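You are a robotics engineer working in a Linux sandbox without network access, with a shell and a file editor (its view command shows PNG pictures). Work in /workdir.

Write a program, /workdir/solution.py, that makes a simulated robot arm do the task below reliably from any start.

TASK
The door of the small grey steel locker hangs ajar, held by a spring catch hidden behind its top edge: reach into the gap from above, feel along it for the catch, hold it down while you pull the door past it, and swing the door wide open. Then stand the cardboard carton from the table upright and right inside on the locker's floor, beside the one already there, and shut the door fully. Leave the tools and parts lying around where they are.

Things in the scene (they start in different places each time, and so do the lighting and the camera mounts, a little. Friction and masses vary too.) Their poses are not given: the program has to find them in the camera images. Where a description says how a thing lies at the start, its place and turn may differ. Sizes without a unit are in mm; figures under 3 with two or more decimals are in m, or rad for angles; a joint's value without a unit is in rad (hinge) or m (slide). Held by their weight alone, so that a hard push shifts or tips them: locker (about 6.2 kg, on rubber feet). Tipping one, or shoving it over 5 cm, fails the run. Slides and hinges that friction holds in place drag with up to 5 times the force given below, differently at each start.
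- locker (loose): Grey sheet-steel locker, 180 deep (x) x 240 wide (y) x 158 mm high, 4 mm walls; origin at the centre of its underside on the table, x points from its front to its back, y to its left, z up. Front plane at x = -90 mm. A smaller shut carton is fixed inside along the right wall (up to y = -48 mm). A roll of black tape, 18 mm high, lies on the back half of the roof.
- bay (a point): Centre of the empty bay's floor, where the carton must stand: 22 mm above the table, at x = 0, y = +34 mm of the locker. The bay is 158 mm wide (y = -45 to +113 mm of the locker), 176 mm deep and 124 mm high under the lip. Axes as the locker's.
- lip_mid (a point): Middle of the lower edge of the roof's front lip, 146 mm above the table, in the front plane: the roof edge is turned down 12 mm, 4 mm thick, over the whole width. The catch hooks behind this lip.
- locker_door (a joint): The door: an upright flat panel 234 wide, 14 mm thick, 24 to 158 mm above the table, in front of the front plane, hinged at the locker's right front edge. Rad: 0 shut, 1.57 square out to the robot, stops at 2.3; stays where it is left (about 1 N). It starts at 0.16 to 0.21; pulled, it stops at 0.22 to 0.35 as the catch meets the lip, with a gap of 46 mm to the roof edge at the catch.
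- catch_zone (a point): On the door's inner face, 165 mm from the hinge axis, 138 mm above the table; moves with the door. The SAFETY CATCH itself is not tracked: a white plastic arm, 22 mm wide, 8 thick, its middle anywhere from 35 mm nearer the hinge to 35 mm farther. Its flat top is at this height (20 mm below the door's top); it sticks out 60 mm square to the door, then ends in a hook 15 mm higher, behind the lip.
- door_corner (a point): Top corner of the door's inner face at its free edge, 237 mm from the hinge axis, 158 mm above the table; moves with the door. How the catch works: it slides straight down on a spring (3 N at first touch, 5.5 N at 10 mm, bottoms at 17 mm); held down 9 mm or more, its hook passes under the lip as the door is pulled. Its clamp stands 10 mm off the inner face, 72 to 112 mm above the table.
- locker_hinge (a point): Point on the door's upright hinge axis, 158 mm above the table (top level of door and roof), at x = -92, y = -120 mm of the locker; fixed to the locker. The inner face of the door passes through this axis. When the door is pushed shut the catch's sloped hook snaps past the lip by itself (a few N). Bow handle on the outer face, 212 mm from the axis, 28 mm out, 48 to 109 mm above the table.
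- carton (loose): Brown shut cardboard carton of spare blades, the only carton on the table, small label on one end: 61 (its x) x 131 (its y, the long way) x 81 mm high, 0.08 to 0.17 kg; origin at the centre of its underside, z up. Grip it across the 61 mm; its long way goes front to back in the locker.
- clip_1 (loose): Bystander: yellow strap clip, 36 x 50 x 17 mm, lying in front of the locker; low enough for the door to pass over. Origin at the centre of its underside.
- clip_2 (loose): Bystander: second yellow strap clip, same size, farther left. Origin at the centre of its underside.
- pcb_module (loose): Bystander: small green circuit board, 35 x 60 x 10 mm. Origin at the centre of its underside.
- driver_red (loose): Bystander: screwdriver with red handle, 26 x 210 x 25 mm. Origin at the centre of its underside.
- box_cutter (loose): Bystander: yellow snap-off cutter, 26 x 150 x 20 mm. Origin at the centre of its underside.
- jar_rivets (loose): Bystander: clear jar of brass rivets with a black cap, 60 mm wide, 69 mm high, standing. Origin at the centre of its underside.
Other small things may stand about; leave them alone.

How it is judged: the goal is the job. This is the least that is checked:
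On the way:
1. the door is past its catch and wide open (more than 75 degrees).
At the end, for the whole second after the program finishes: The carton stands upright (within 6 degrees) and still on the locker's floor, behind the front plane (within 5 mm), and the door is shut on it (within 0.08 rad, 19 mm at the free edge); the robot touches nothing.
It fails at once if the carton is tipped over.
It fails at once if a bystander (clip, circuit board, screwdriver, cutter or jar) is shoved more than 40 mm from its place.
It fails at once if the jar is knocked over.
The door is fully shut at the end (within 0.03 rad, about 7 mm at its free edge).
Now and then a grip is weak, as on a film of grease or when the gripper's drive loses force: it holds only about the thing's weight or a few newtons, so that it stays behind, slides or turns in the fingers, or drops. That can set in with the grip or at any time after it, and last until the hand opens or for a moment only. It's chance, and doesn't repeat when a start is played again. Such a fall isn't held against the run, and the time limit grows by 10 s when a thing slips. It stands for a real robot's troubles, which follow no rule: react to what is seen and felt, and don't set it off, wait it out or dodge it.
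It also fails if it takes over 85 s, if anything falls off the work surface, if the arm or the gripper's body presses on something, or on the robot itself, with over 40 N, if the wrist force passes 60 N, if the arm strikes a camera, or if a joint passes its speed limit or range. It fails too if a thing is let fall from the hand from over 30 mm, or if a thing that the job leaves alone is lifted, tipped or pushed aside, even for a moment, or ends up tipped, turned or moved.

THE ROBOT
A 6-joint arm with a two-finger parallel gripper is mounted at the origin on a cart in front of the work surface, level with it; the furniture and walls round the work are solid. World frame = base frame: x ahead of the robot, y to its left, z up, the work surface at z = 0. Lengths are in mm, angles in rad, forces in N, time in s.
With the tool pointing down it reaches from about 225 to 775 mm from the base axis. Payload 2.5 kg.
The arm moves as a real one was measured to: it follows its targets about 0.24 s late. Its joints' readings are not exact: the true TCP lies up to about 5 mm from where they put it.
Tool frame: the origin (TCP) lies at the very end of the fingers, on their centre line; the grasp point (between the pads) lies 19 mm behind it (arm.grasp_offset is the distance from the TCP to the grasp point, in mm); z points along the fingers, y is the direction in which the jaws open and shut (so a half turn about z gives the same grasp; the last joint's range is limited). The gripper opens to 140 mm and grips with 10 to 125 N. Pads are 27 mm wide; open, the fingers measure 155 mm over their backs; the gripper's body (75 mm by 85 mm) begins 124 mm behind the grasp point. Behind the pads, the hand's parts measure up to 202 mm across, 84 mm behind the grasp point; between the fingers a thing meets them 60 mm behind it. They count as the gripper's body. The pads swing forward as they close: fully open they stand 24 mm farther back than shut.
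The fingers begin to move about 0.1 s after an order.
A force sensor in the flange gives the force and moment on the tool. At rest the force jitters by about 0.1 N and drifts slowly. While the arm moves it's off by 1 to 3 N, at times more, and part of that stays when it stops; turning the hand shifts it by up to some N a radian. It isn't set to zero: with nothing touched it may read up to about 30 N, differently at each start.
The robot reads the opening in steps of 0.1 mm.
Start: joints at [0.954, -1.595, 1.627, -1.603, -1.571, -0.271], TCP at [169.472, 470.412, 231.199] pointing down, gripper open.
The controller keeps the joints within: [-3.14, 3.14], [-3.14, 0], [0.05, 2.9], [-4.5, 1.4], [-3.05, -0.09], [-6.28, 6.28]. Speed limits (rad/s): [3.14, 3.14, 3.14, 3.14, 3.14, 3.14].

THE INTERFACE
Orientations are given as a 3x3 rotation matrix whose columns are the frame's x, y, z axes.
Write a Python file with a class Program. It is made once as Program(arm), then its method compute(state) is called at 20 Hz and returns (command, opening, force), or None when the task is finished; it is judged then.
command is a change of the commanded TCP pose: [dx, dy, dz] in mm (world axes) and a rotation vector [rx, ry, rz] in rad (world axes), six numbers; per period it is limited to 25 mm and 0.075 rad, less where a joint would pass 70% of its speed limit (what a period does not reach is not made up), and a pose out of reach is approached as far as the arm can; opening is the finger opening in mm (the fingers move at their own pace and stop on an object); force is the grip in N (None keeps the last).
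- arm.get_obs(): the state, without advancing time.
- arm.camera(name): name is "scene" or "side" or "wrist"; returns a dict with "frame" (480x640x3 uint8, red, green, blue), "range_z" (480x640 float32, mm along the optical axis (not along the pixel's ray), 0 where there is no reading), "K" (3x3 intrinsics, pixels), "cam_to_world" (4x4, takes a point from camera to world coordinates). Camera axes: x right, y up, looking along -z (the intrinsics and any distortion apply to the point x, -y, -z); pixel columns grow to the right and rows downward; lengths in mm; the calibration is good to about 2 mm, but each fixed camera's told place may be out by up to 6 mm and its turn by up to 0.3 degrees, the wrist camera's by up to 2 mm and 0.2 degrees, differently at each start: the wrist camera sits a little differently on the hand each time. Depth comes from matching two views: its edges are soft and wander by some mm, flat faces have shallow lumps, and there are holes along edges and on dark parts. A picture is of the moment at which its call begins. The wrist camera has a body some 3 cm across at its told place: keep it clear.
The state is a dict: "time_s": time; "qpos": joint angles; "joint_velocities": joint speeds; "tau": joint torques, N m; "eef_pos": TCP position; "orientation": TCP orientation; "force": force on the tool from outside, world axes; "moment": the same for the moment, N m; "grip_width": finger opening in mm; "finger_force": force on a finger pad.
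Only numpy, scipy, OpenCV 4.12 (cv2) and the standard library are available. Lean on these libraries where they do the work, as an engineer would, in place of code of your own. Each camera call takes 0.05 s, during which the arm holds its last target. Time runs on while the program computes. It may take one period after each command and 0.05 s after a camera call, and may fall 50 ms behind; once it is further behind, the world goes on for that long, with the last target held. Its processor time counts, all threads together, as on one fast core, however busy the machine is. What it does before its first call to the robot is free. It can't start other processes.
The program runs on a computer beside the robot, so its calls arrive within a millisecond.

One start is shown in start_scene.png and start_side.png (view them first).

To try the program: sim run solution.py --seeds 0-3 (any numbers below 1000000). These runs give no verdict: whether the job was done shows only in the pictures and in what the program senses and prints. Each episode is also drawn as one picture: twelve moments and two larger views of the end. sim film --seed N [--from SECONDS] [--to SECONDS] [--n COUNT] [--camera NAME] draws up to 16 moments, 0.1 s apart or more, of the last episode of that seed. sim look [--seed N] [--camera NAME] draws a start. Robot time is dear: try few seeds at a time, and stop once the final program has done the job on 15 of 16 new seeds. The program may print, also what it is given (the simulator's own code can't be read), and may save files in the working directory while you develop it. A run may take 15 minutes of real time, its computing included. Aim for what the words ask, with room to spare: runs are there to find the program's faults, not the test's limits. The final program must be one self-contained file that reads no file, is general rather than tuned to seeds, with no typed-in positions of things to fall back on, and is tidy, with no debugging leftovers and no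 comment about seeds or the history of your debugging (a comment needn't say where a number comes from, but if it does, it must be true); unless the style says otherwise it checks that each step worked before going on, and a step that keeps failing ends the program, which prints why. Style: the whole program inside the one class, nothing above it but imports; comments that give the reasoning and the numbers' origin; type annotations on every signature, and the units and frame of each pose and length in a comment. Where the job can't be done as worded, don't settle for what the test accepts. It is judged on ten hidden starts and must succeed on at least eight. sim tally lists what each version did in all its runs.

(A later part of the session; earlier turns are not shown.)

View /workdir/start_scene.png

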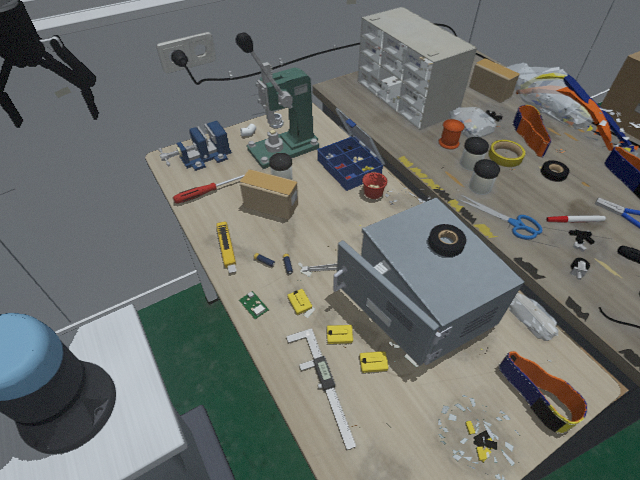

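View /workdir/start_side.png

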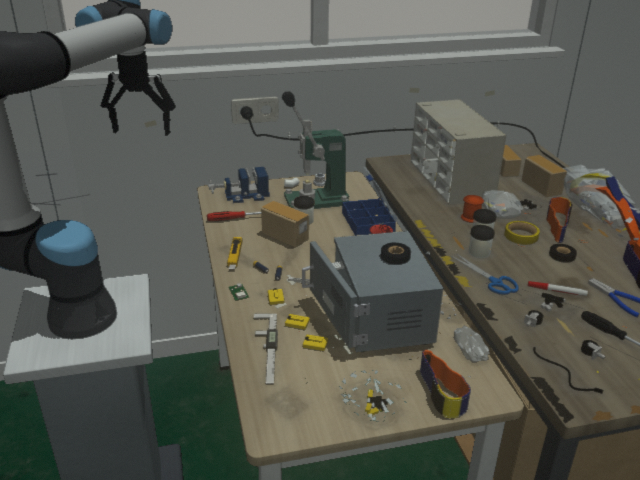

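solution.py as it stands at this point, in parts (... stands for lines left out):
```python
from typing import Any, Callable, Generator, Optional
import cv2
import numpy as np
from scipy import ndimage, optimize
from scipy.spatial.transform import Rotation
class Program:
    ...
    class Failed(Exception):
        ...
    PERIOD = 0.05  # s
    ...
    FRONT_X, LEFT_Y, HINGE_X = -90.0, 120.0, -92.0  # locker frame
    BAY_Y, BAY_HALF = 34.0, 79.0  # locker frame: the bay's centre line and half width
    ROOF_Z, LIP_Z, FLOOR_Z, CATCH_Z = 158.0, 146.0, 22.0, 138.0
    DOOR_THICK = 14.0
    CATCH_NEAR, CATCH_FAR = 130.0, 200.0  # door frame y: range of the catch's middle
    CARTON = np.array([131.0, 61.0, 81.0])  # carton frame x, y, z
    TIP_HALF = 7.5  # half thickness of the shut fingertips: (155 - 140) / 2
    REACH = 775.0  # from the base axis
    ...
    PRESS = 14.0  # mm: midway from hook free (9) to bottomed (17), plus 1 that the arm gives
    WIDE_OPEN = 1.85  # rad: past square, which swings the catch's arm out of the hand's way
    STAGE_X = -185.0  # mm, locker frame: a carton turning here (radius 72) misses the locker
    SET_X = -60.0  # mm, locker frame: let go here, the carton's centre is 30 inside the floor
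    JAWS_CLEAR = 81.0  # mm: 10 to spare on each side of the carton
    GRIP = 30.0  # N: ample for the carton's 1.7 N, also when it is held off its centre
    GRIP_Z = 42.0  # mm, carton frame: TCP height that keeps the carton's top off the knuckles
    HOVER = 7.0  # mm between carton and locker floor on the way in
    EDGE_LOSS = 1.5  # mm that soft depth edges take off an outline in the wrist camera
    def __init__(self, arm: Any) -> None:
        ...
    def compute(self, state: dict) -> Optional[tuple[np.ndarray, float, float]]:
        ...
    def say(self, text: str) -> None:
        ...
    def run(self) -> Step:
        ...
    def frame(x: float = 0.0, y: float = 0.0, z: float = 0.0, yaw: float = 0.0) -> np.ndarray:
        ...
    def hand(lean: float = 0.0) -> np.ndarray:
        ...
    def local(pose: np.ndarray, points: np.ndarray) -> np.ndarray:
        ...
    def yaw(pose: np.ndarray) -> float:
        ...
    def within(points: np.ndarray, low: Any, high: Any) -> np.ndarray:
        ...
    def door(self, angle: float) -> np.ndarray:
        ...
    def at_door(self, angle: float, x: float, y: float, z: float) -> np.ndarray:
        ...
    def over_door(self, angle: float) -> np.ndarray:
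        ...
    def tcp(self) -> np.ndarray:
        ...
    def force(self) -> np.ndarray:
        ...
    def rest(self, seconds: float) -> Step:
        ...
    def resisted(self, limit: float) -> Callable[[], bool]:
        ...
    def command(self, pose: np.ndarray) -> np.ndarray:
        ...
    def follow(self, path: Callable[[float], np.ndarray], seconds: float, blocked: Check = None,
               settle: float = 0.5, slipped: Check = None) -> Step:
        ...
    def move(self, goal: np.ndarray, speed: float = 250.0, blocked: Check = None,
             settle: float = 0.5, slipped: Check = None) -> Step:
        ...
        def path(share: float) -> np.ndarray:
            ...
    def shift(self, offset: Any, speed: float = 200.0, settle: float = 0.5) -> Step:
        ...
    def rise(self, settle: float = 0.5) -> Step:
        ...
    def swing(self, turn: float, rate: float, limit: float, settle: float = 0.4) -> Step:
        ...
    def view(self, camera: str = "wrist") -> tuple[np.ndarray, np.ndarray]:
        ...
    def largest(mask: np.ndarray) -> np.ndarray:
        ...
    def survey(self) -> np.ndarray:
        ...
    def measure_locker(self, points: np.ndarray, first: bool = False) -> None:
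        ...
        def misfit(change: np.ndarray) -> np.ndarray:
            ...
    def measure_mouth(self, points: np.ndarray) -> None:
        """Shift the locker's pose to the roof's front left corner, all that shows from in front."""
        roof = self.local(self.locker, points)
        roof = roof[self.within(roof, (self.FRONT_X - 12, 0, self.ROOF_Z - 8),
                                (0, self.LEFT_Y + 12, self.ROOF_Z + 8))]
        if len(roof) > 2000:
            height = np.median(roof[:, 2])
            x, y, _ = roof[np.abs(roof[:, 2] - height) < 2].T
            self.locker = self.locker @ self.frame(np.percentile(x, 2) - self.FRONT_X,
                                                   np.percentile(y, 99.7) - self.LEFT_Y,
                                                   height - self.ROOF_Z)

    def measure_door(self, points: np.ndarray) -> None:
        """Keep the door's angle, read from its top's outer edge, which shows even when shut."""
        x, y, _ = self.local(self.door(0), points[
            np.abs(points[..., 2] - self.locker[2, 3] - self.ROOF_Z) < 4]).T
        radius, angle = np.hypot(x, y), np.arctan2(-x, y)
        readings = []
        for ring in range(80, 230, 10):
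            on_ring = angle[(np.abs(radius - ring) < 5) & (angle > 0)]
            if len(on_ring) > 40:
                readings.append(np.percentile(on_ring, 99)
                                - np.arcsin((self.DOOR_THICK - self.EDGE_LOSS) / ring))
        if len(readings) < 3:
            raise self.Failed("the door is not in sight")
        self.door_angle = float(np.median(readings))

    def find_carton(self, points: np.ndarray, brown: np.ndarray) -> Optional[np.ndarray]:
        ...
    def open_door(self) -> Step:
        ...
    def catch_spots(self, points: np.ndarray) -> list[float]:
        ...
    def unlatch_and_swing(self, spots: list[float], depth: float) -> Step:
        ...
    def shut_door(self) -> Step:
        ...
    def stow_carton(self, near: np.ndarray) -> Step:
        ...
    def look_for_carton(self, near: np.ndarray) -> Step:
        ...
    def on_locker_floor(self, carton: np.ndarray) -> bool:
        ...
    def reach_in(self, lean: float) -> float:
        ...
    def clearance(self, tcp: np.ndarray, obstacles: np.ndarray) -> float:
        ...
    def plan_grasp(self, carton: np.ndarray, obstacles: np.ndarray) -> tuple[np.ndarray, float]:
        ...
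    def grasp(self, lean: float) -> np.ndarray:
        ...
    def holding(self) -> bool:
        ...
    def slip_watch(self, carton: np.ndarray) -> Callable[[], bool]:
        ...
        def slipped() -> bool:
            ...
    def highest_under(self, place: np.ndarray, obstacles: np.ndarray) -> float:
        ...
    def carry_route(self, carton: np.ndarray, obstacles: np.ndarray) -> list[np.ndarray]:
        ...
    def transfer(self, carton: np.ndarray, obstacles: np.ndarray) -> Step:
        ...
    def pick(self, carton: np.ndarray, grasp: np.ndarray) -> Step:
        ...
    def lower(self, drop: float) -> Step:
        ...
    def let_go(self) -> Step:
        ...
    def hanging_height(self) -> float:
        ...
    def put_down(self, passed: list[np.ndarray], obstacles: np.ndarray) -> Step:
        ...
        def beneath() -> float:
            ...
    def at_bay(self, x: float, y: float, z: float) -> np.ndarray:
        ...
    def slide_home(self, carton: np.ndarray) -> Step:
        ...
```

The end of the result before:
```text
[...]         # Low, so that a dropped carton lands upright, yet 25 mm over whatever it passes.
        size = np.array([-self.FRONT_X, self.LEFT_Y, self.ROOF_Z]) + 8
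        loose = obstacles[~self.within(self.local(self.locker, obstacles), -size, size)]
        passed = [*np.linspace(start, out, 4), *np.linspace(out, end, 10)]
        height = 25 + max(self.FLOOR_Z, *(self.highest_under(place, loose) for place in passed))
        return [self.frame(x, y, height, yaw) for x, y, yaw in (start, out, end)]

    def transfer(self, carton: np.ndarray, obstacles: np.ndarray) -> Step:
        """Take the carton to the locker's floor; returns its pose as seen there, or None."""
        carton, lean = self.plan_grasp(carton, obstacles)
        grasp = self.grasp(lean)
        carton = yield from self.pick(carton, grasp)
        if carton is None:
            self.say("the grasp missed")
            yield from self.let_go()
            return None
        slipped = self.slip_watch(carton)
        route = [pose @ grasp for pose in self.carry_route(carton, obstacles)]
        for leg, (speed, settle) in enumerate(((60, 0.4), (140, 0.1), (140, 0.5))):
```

```bash
cd /workdir; sim run solution.py --seeds 100-107
```

```text
seed 100: ran (53.6 s)
  peaks (forces smoothed over 0.04 s; joint_speed as a share of its limit): {'wrist_N': 15.29, 'joint_speed': 0.58}
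  printed:
      4.2 s  locker at [707. -73.] mm, turned -0.17 rad, door at 0.191 rad
     10.1 s  felt 6.3 N at 143 mm from the hinge
     15.8 s  door pulled to 1.78 rad
     17.9 s  carton at [539. 219.] mm, turned 0.24 rad; hand leans 0.7 rad with 25 mm of room or more
     34.2 s  carton set down at x = -60, y = 34 mm of the locker
     38.5 s  carton 24 mm behind the front, 81 mm high
     52.2 s  door pushed to 0.000 rad
     52.2 s  done
seed 101: ran (54.65 s)
  peaks (forces smoothed over 0.04 s; joint_speed as a share of its limit): {'wrist_N': 15.95, 'joint_speed': 0.43}
  printed:
      4.0 s  locker at [745. -97.] mm, turned 0.05 rad, door at 0.209 rad
      9.6 s  felt 5.9 N at 146 mm from the hinge
     15.2 s  door pulled to 1.78 rad
     17.9 s  carton at [576. 223.] mm, turned -0.97 rad; hand leans 0.7 rad with 17 mm of room or more
     35.2 s  carton set down at x = -59, y = 34 mm of the locker
     39.5 s  carton 24 mm behind the front, 81 mm high
     53.3 s  door pushed to 0.001 rad
     53.3 s  done
seed 102: ran (53.35 s, 0.05 s of it while the program computed)
  peaks (forces smoothed over 0.04 s; joint_speed as a share of its limit): {'wrist_N': 17.79, 'joint_speed': 0.57}
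  printed:
      4.1 s  locker at [692. -20.] mm, turned -0.07 rad, door at 0.208 rad
      9.8 s  felt 6.9 N at 148 mm from the hinge
     15.4 s  door pulled to 1.77 rad
     17.7 s  carton at [465. 257.] mm, turned -0.09 rad; hand leans 0.7 rad with 25 mm of room or more
     33.9 s  carton set down at x = -60, y = 34 mm of the locker
     38.1 s  carton 27 mm behind the front, 81 mm high
     52.0 s  door pushed to 0.002 rad
     52.0 s  done
seed 103: ran (55.55 s)
  peaks (forces smoothed over 0.04 s; joint_speed as a share of its limit): {'wrist_N': 16.73, 'joint_speed': 0.4}
  printed:
      3.8 s  locker at [ 698. -133.] mm, turned 0.15 rad, door at 0.195 rad
      9.2 s  felt 6.9 N at 161 mm from the hinge
     14.8 s  door pulled to 1.80 rad
     17.6 s  carton at [604. 228.] mm, turned -0.53 rad; hand leans 0.7 rad with 25 mm of room or more
     36.0 s  carton set down at x = -60, y = 35 mm of the locker
     40.2 s  carton 25 mm behind the front, 81 mm high
     54.2 s  door pushed to -0.002 rad
     54.2 s  done
seed 104: ran (53.3 s, 0.1 s of it while the program computed)
  peaks (forces smoothed over 0.04 s; joint_speed as a share of its limit): {'wrist_N': 17.34, 'joint_speed': 0.47}
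  printed:
      4.2 s  locker at [ 721. -113.] mm, turned -0.14 rad, door at 0.191 rad
      9.2 s  felt 6.9 N at 187 mm from the hinge
     14.7 s  door pulled to 1.79 rad
     17.1 s  carton at [534. 215.] mm, turned -0.58 rad; hand leans 0.7 rad with 25 mm of room or more
     33.9 s  carton set down at x = -60, y = 35 mm of the locker
     38.1 s  carton 24 mm behind the front, 82 mm high
     52.0 s  door pushed to 0.002 rad
     52.0 s  done
seed 105: ran (53.81 s, 0.06 s of it while the program computed)
  peaks (forces smoothed over 0.04 s; joint_speed as a share of its limit): {'wrist_N': 17.01, 'joint_speed': 0.47}
  printed:
      4.0 s  locker at [680. -25.] mm, turned 0.01 rad, door at 0.192 rad
      9.7 s  felt 6.9 N at 150 mm from the hinge
     15.2 s  door pulled to 1.79 rad
     17.4 s  carton at [595. 200.] mm, turned -0.94 rad; hand leans 0.4 rad with 11 mm of room or more
     34.2 s  carton set down at x = -60, y = 34 mm of the locker
     38.4 s  carton 25 mm behind the front, 83 mm high
     52.5 s  door pushed to -0.002 rad
     52.5 s  done
seed 106: ran (76.95 s)
  peaks (forces smoothed over 0.04 s; joint_speed as a share of its limit): {'wrist_N': 17.52, 'joint_speed': 0.53}
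  printed:
      4.0 s  locker at [ 694. -163.] mm, turned -0.01 rad, door at 0.176 rad
     10.2 s  felt 6.2 N at 134 mm from the hinge
     15.8 s  door pulled to 1.76 rad
     18.2 s  carton at [582. 138.] mm, turned 1.78 rad; hand leans 0.7 rad with 23 mm of room or more
     28.0 s  the carton slipped or met something
     39.0 s  carton at [582. 136.] mm, turned 1.77 rad; hand leans 0.7 rad with 21 mm of room or more
     57.5 s  carton set down at x = -60, y = 35 mm of the locker
     61.8 s  carton 25 mm behind the front, 81 mm high
     75.6 s  door pushed to 0.004 rad
     75.6 s  done
seed 107: ran (52.57 s, 0.07 s of it while the program computed)
  peaks (forces smoothed over 0.04 s; joint_speed as a share of its limit): {'wrist_N': 16.26, 'joint_speed': 0.56}
  printed:
      3.9 s  locker at [712. -19.] mm, turned 0.11 rad, door at 0.170 rad
      8.9 s  felt 6.5 N at 186 mm from the hinge
     14.4 s  door pulled to 1.79 rad
     16.7 s  carton at [602. 191.] mm, turned -0.24 rad; hand leans 0.7 rad with 25 mm of room or more
     33.1 s  carton set down at x = -60, y = 34 mm of the locker
     37.4 s  carton 26 mm behind the front, 81 mm high
     51.2 s  door pushed to -0.002 rad
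     51.2 s  done
seed 100 drawn, picture: /workdir/pics/film_32_100.png
seed 101 drawn, picture: /workdir/pics/film_32_101.png
seed 102 drawn, picture: /workdir/pics/film_32_102.png
seed 103 drawn, picture: /workdir/pics/film_32_103.png
seed 104 drawn, picture: /workdir/pics/film_32_104.png
seed 105 drawn, picture: /workdir/pics/film_32_105.png
seed 106 drawn, picture: /workdir/pics/film_32_106.png
seed 107 drawn, picture: /workdir/pics/film_32_107.png
8 run
```

```bash
cd /workdir; sim run solution.py --seeds 108-115; sim film --seed 106 --from 25.5 --to 29 --n 12 --camera wrist
```

```text
seed 108: ran (53.55 s)
  peaks (forces smoothed over 0.04 s; joint_speed as a share of its limit): {'wrist_N': 16.63, 'joint_speed': 0.52}
  printed:
      4.0 s  locker at [ 714. -117.] mm, turned -0.05 rad, door at 0.184 rad
      9.4 s  felt 6.8 N at 173 mm from the hinge
     14.9 s  door pulled to 1.79 rad
     17.2 s  carton at [598. 142.] mm, turned -1.41 rad; hand leans 0.4 rad with 16 mm of room or more
     34.1 s  carton set down at x = -60, y = 34 mm of the locker
     38.4 s  carton 24 mm behind the front, 86 mm high
     52.2 s  door pushed to 0.002 rad
     52.2 s  done
seed 109: ran (52.15 s)
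  peaks (forces smoothed over 0.04 s; joint_speed as a share of its limit): {'wrist_N': 15.85, 'joint_speed': 0.61}
  printed:
      4.0 s  locker at [707. -38.] mm, turned -0.06 rad, door at 0.185 rad
      9.0 s  felt 5.7 N at 199 mm from the hinge
     14.5 s  door pulled to 1.81 rad
     16.6 s  carton at [544. 183.] mm, turned 0.14 rad; hand leans 0.7 rad with 25 mm of room or more
     32.4 s  carton set down at x = -60, y = 34 mm of the locker
     36.6 s  carton 25 mm behind the front, 81 mm high
     50.8 s  door pushed to 0.004 rad
     50.8 s  done
seed 110: ran (54.8 s)
  peaks (forces smoothed over 0.04 s; joint_speed as a share of its limit): {'wrist_N': 16.36, 'joint_speed': 0.45}
  printed:
      4.0 s  locker at [ 664. -171.] mm, turned 0.01 rad, door at 0.163 rad
      9.6 s  felt 6.4 N at 160 mm from the hinge
     15.2 s  door pulled to 1.79 rad
     17.9 s  carton at [543. 198.] mm, turned -0.42 rad; hand leans 0.7 rad with 25 mm of room or more
     35.4 s  carton set down at x = -60, y = 34 mm of the locker
     39.6 s  carton 23 mm behind the front, 81 mm high
     53.5 s  door pushed to 0.002 rad
     53.5 s  done
seed 111: ran (54.45 s)
  peaks (forces smoothed over 0.04 s; joint_speed as a share of its limit): {'wrist_N': 15.93, 'joint_speed': 0.61}
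  printed:
      3.9 s  locker at [ 687. -147.] mm, turned 0.07 rad, door at 0.173 rad
      9.9 s  felt 6.1 N at 144 mm from the hinge
     15.6 s  door pulled to 1.78 rad
     17.9 s  carton at [597. 131.] mm, turned 0.15 rad; hand leans 0.7 rad with 25 mm of room or more
     35.0 s  carton set down at x = -61, y = 35 mm of the locker
     39.2 s  carton 23 mm behind the front, 81 mm high
     53.1 s  door pushed to 0.000 rad
     53.1 s  done
seed 112: ran (53.05 s)
  peaks (forces smoothed over 0.04 s; joint_speed as a share of its limit): {'wrist_N': 16.33, 'joint_speed': 0.49}
  printed:
      4.2 s  locker at [678. -51.] mm, turned -0.18 rad, door at 0.177 rad
      9.4 s  felt 6.2 N at 179 mm from the hinge
     14.9 s  door pulled to 1.80 rad
     17.1 s  carton at [559. 228.] mm, turned 0.63 rad; hand leans 0.7 rad with 25 mm of room or more
     33.5 s  carton set down at x = -60, y = 34 mm of the locker
     37.7 s  carton 25 mm behind the front, 81 mm high
     51.7 s  door pushed to -0.000 rad
     51.7 s  done
seed 113: ran (53.8 s)
  peaks (forces smoothed over 0.04 s; joint_speed as a share of its limit): {'wrist_N': 15.13, 'joint_speed': 0.57}
  printed:
      3.9 s  locker at [ 706. -126.] mm, turned 0.05 rad, door at 0.161 rad
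      9.2 s  felt 6.9 N at 179 mm from the hinge
     14.8 s  door pulled to 1.79 rad
     17.1 s  carton at [615. 113.] mm, turned -1.30 rad; hand leans 0.4 rad with 25 mm of room or more
     34.3 s  carton set down at x = -61, y = 34 mm of the locker
     38.5 s  carton 27 mm behind the front, 84 mm high
     52.5 s  door pushed to -0.001 rad
     52.5 s  done
seed 114: ran (54.4 s)
  peaks (forces smoothed over 0.04 s; joint_speed as a share of its limit): {'wrist_N': 16.59, 'joint_speed': 0.57}
  printed:
      3.9 s  locker at [740. -99.] mm, turned 0.09 rad, door at 0.204 rad
      9.8 s  felt 6.9 N at 137 mm from the hinge
     15.5 s  door pulled to 1.78 rad
     17.9 s  carton at [549. 154.] mm, turned -1.23 rad; hand leans 0.7 rad with 19 mm of room or more
     35.0 s  carton set down at x = -60, y = 34 mm of the locker
     39.2 s  carton 26 mm behind the front, 81 mm high
     53.0 s  door pushed to 0.002 rad
     53.0 s  done
seed 115: ran (56.35 s)
  peaks (forces smoothed over 0.04 s; joint_speed as a share of its limit): {'wrist_N': 18.62, 'joint_speed': 0.51}
  printed:
      3.8 s  locker at [ 680. -160.] mm, turned 0.14 rad, door at 0.169 rad
      9.4 s  felt 6.6 N at 160 mm from the hinge
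     15.0 s  door pulled to 1.77 rad
     17.9 s  carton at [545. 223.] mm, turned 1.50 rad; hand leans 0.7 rad with 25 mm of room or more
     36.9 s  carton set down at x = -60, y = 35 mm of the locker
     41.1 s  carton 28 mm behind the front, 81 mm high
     55.0 s  door pushed to 0.002 rad
     55.0 s  done
seed 108 drawn, picture: /workdir/pics/film_40_108.png
seed 109 drawn, picture: /workdir/pics/film_40_109.png
seed 110 drawn, picture: /workdir/pics/film_40_110.png
seed 111 drawn, picture: /workdir/pics/film_40_111.png
seed 112 drawn, picture: /workdir/pics/film_40_112.png
seed 113 drawn, picture: /workdir/pics/film_40_113.png
seed 114 drawn, picture: /workdir/pics/film_40_114.png
seed 115 drawn, picture: /workdir/pics/film_40_115.png
8 run
picture: /workdir/pics/part_2_106.png
```

```bash
cd /workdir; sim film --seed 108 --from 26.5 --to 32 --n 8 --camera wrist; python3 -c "
import cv2,glob,numpy as np
f=sorted(glob.glob('pics/film_32_*')+glob.glob('pics/film_40_*'));T=[]
for x in f:
    i=cv2.imread(x);T.append(np.hstack([cv2.resize(i[50:215,70:270],(300,248)),cv2.resize(i[500:665,970:1170],(300,248))]))
cv2.imwrite('dev/m.png',np.vstack([np.hstack((T+[T[0]*0]*2)[k:k+3]) for k in range(0,18,3)]))
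cv2.imwrite('dev/w.png',np.vstack([cv2.imread(glob.glob('pics/part_*_108.png')[0]),cv2.imread('pics/part_2_106.png')]))"
```

View /workdir/dev/m.png

View /workdir/dev/w.png

```text
picture: /workdir/pics/part_3_108.png
```

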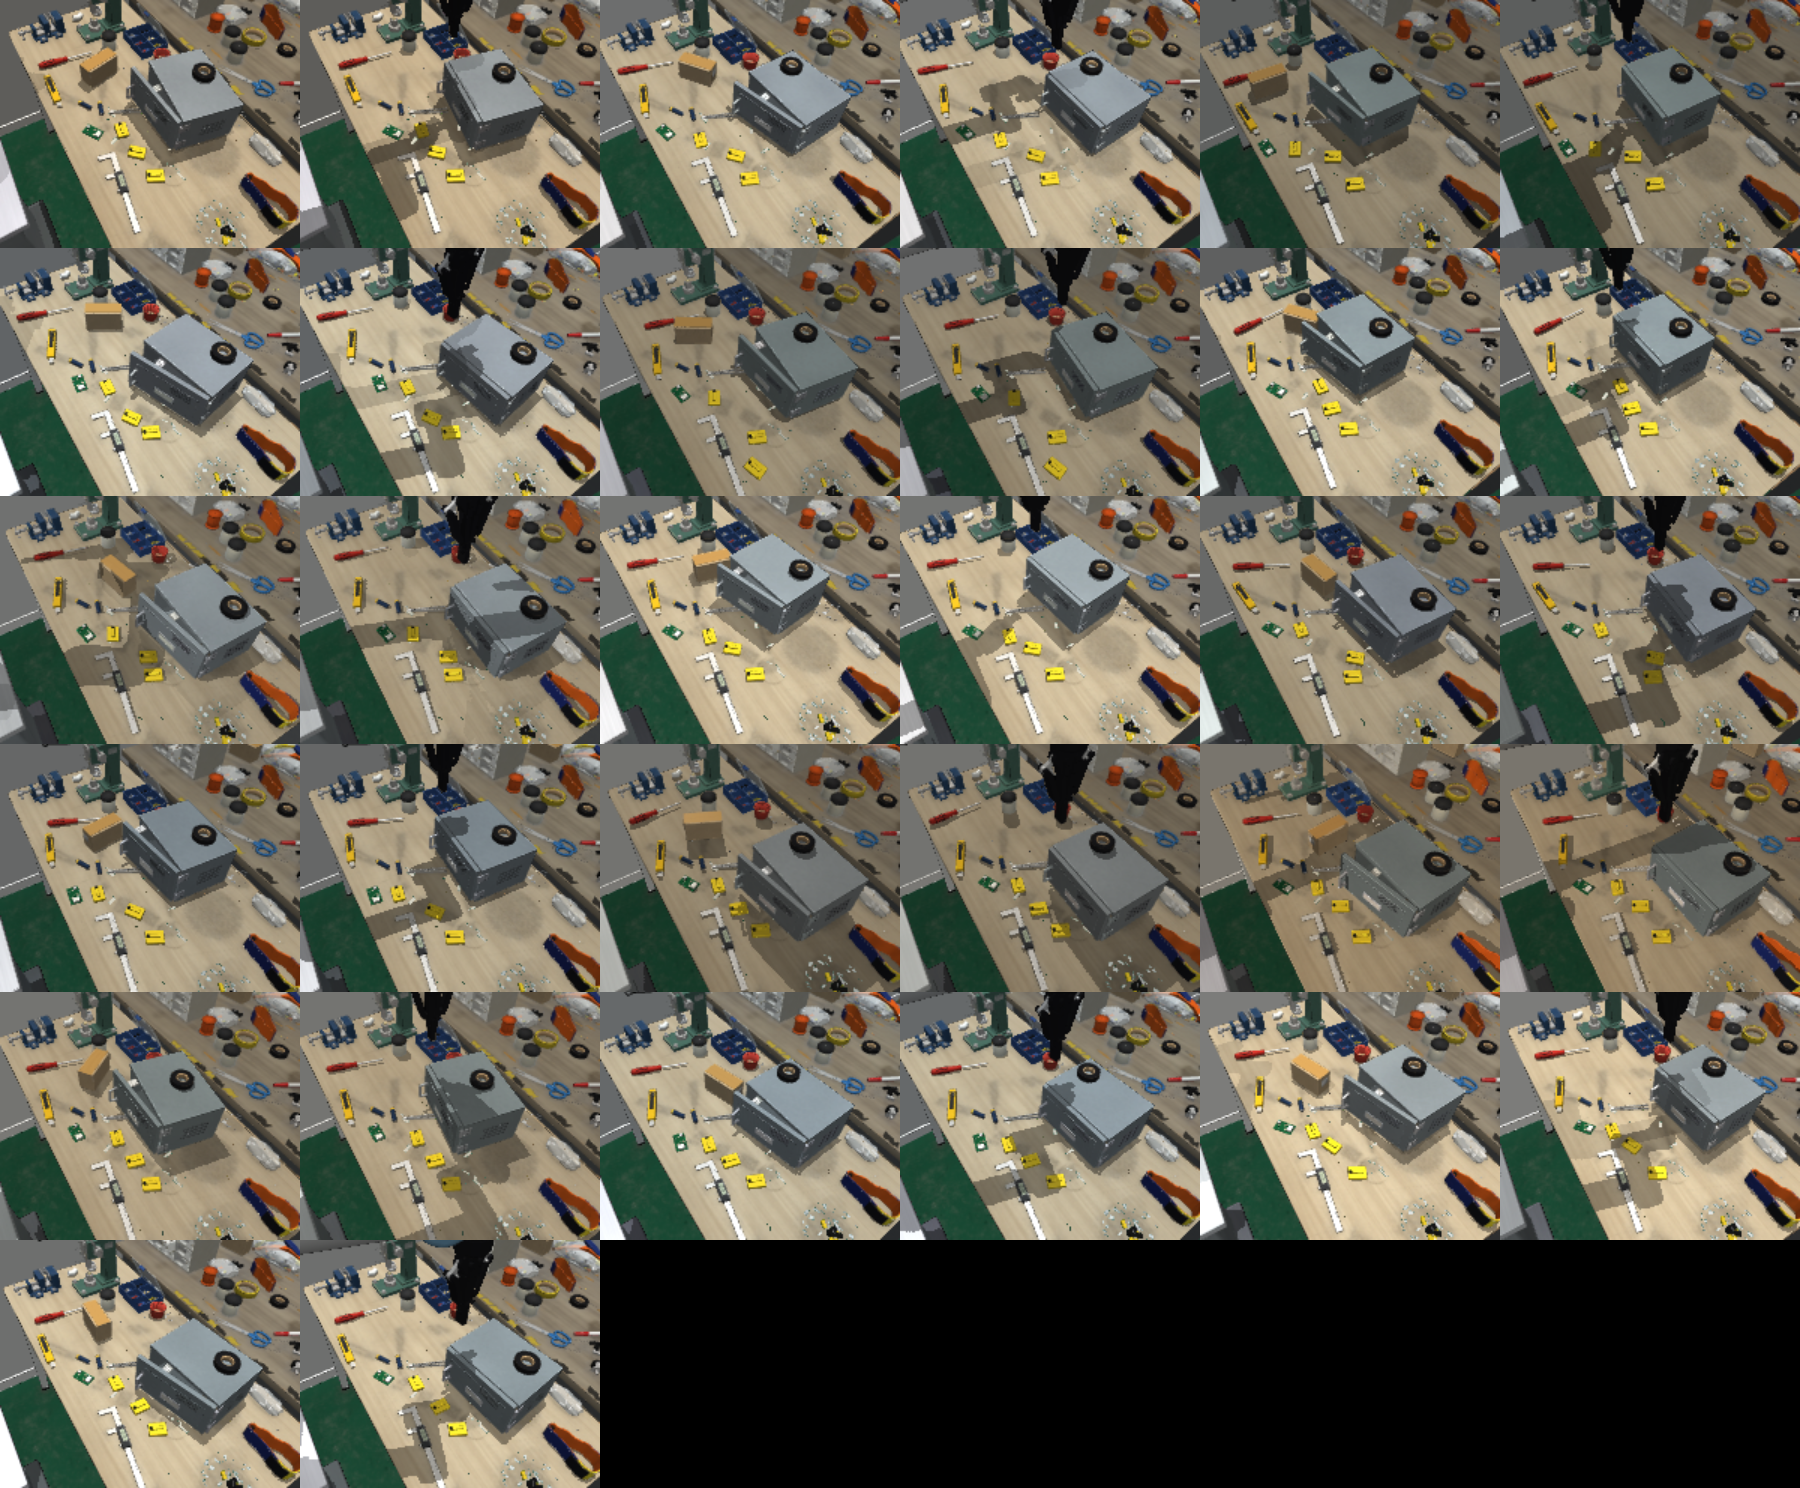

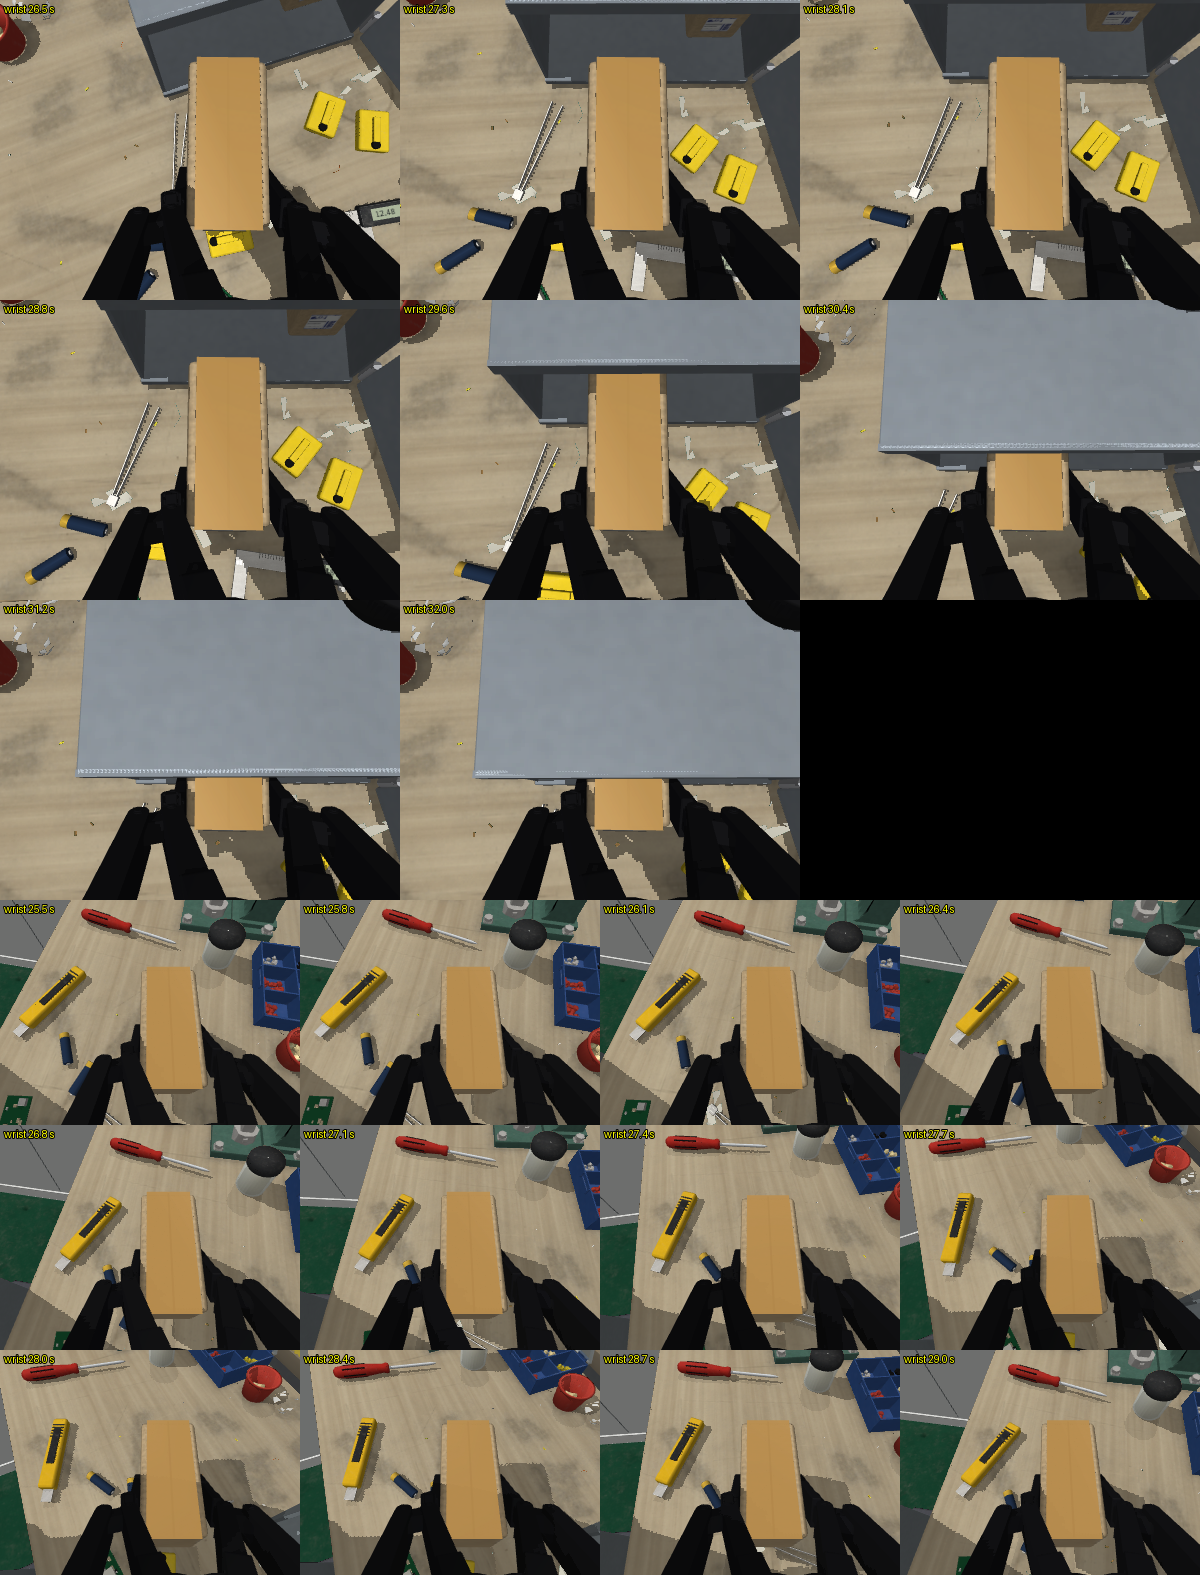

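```bash
cd /workdir; python3 - <<'E'
s=open('solution.py').read()
i=s.index("        if len(roof) > 2000:");j=s.index("    def measure_door")
s=s[:i]+'''        if len(roof) > 2000:
            front, left = np.percentile(roof[:, 0], 2), np.percentile(roof[:, 1], 99.7)
            # A steep hand sees only the lip's face, which does not tell the roof's height.
            top = roof[roof[:, 0] > front + 6, 2]
            height = np.median(top) if len(top) > 1000 else self.ROOF_Z
            self.locker = self.locker @ self.frame(front - self.FRONT_X, left - self.LEFT_Y,
                                                   height - self.ROOF_Z)

'''+s[j:]
open('solution.py','w').write(s)
E
sim run solution.py --seeds 108,200,201,202
```

```text
seed 108: ran (53.9 s)
  peaks (forces smoothed over 0.04 s; joint_speed as a share of its limit): {'wrist_N': 17.47, 'joint_speed': 0.52}
  printed:
      4.0 s  locker at [ 714. -117.] mm, turned -0.05 rad, door at 0.184 rad
      9.4 s  felt 6.8 N at 173 mm from the hinge
     14.9 s  door pulled to 1.79 rad
     17.2 s  carton at [598. 142.] mm, turned -1.41 rad; hand leans 0.4 rad with 16 mm of room or more
     34.5 s  carton set down at x = -59, y = 34 mm of the locker
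     38.8 s  carton 24 mm behind the front, 82 mm high
     52.5 s  door pushed to 0.003 rad
     52.5 s  done
seed 200: stopped at 85.00 s: out of time (85.0 s)
  peaks (forces smoothed over 0.04 s; joint_speed as a share of its limit): {'wrist_N': 21.62, 'joint_speed': 0.54}
  printed:
      4.2 s  locker at [ 723. -115.] mm, turned -0.12 rad, door at 0.162 rad
      9.9 s  felt 6.3 N at 156 mm from the hinge
     15.6 s  door pulled to 1.77 rad
     17.8 s  carton at [616. 165.] mm, turned 2.06 rad; hand leans 0.55 rad with 12 mm of room or more
     28.9 s  the carton slipped or met something
     39.5 s  carton at [568. 137.] mm, turned 1.70 rad; hand leans 0.7 rad with 13 mm of room or more
     50.5 s  the carton slipped or met something
     62.2 s  carton at [568. 138.] mm, turned 1.69 rad; hand leans 0.7 rad with 22 mm of room or more
     72.9 s  the carton slipped or met something
     83.5 s  carton at [564. 109.] mm, turned 1.43 rad; hand leans 0.7 rad with 25 mm of room or more
seed 201: ran (52.35 s)
  peaks (forces smoothed over 0.04 s; joint_speed as a share of its limit): {'wrist_N': 17.16, 'joint_speed': 0.45}
  printed:
      4.0 s  locker at [721. -22.] mm, turned 0.04 rad, door at 0.202 rad
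      8.9 s  felt 7.1 N at 197 mm from the hinge
     14.4 s  door pulled to 1.79 rad
     16.7 s  carton at [505. 224.] mm, turned -0.39 rad; hand leans 0.7 rad with 25 mm of room or more
     32.9 s  carton set down at x = -60, y = 34 mm of the locker
     37.1 s  carton 24 mm behind the front, 81 mm high
     51.0 s  door pushed to -0.000 rad
     51.0 s  done
seed 202: ran (54.6 s)
  peaks (forces smoothed over 0.04 s; joint_speed as a share of its limit): {'wrist_N': 17.98, 'joint_speed': 0.49}
  printed:
      3.9 s  locker at [ 697. -161.] mm, turned 0.09 rad, door at 0.170 rad
      8.9 s  felt 6.5 N at 193 mm from the hinge
     14.4 s  door pulled to 1.79 rad
     17.1 s  carton at [561. 173.] mm, turned 1.21 rad; hand leans 0.7 rad with 25 mm of room or more
     35.2 s  carton set down at x = -60, y = 34 mm of the locker
     39.5 s  carton 24 mm behind the front, 81 mm high
     53.2 s  door pushed to 0.002 rad
     53.2 s  done
seed 108 drawn, picture: /workdir/pics/film_44_108.png
seed 200 drawn, picture: /workdir/pics/film_44_200.png
seed 201 drawn, picture: /workdir/pics/film_44_201.png
seed 202 drawn, picture: /workdir/pics/film_44_202.png
4 run
```

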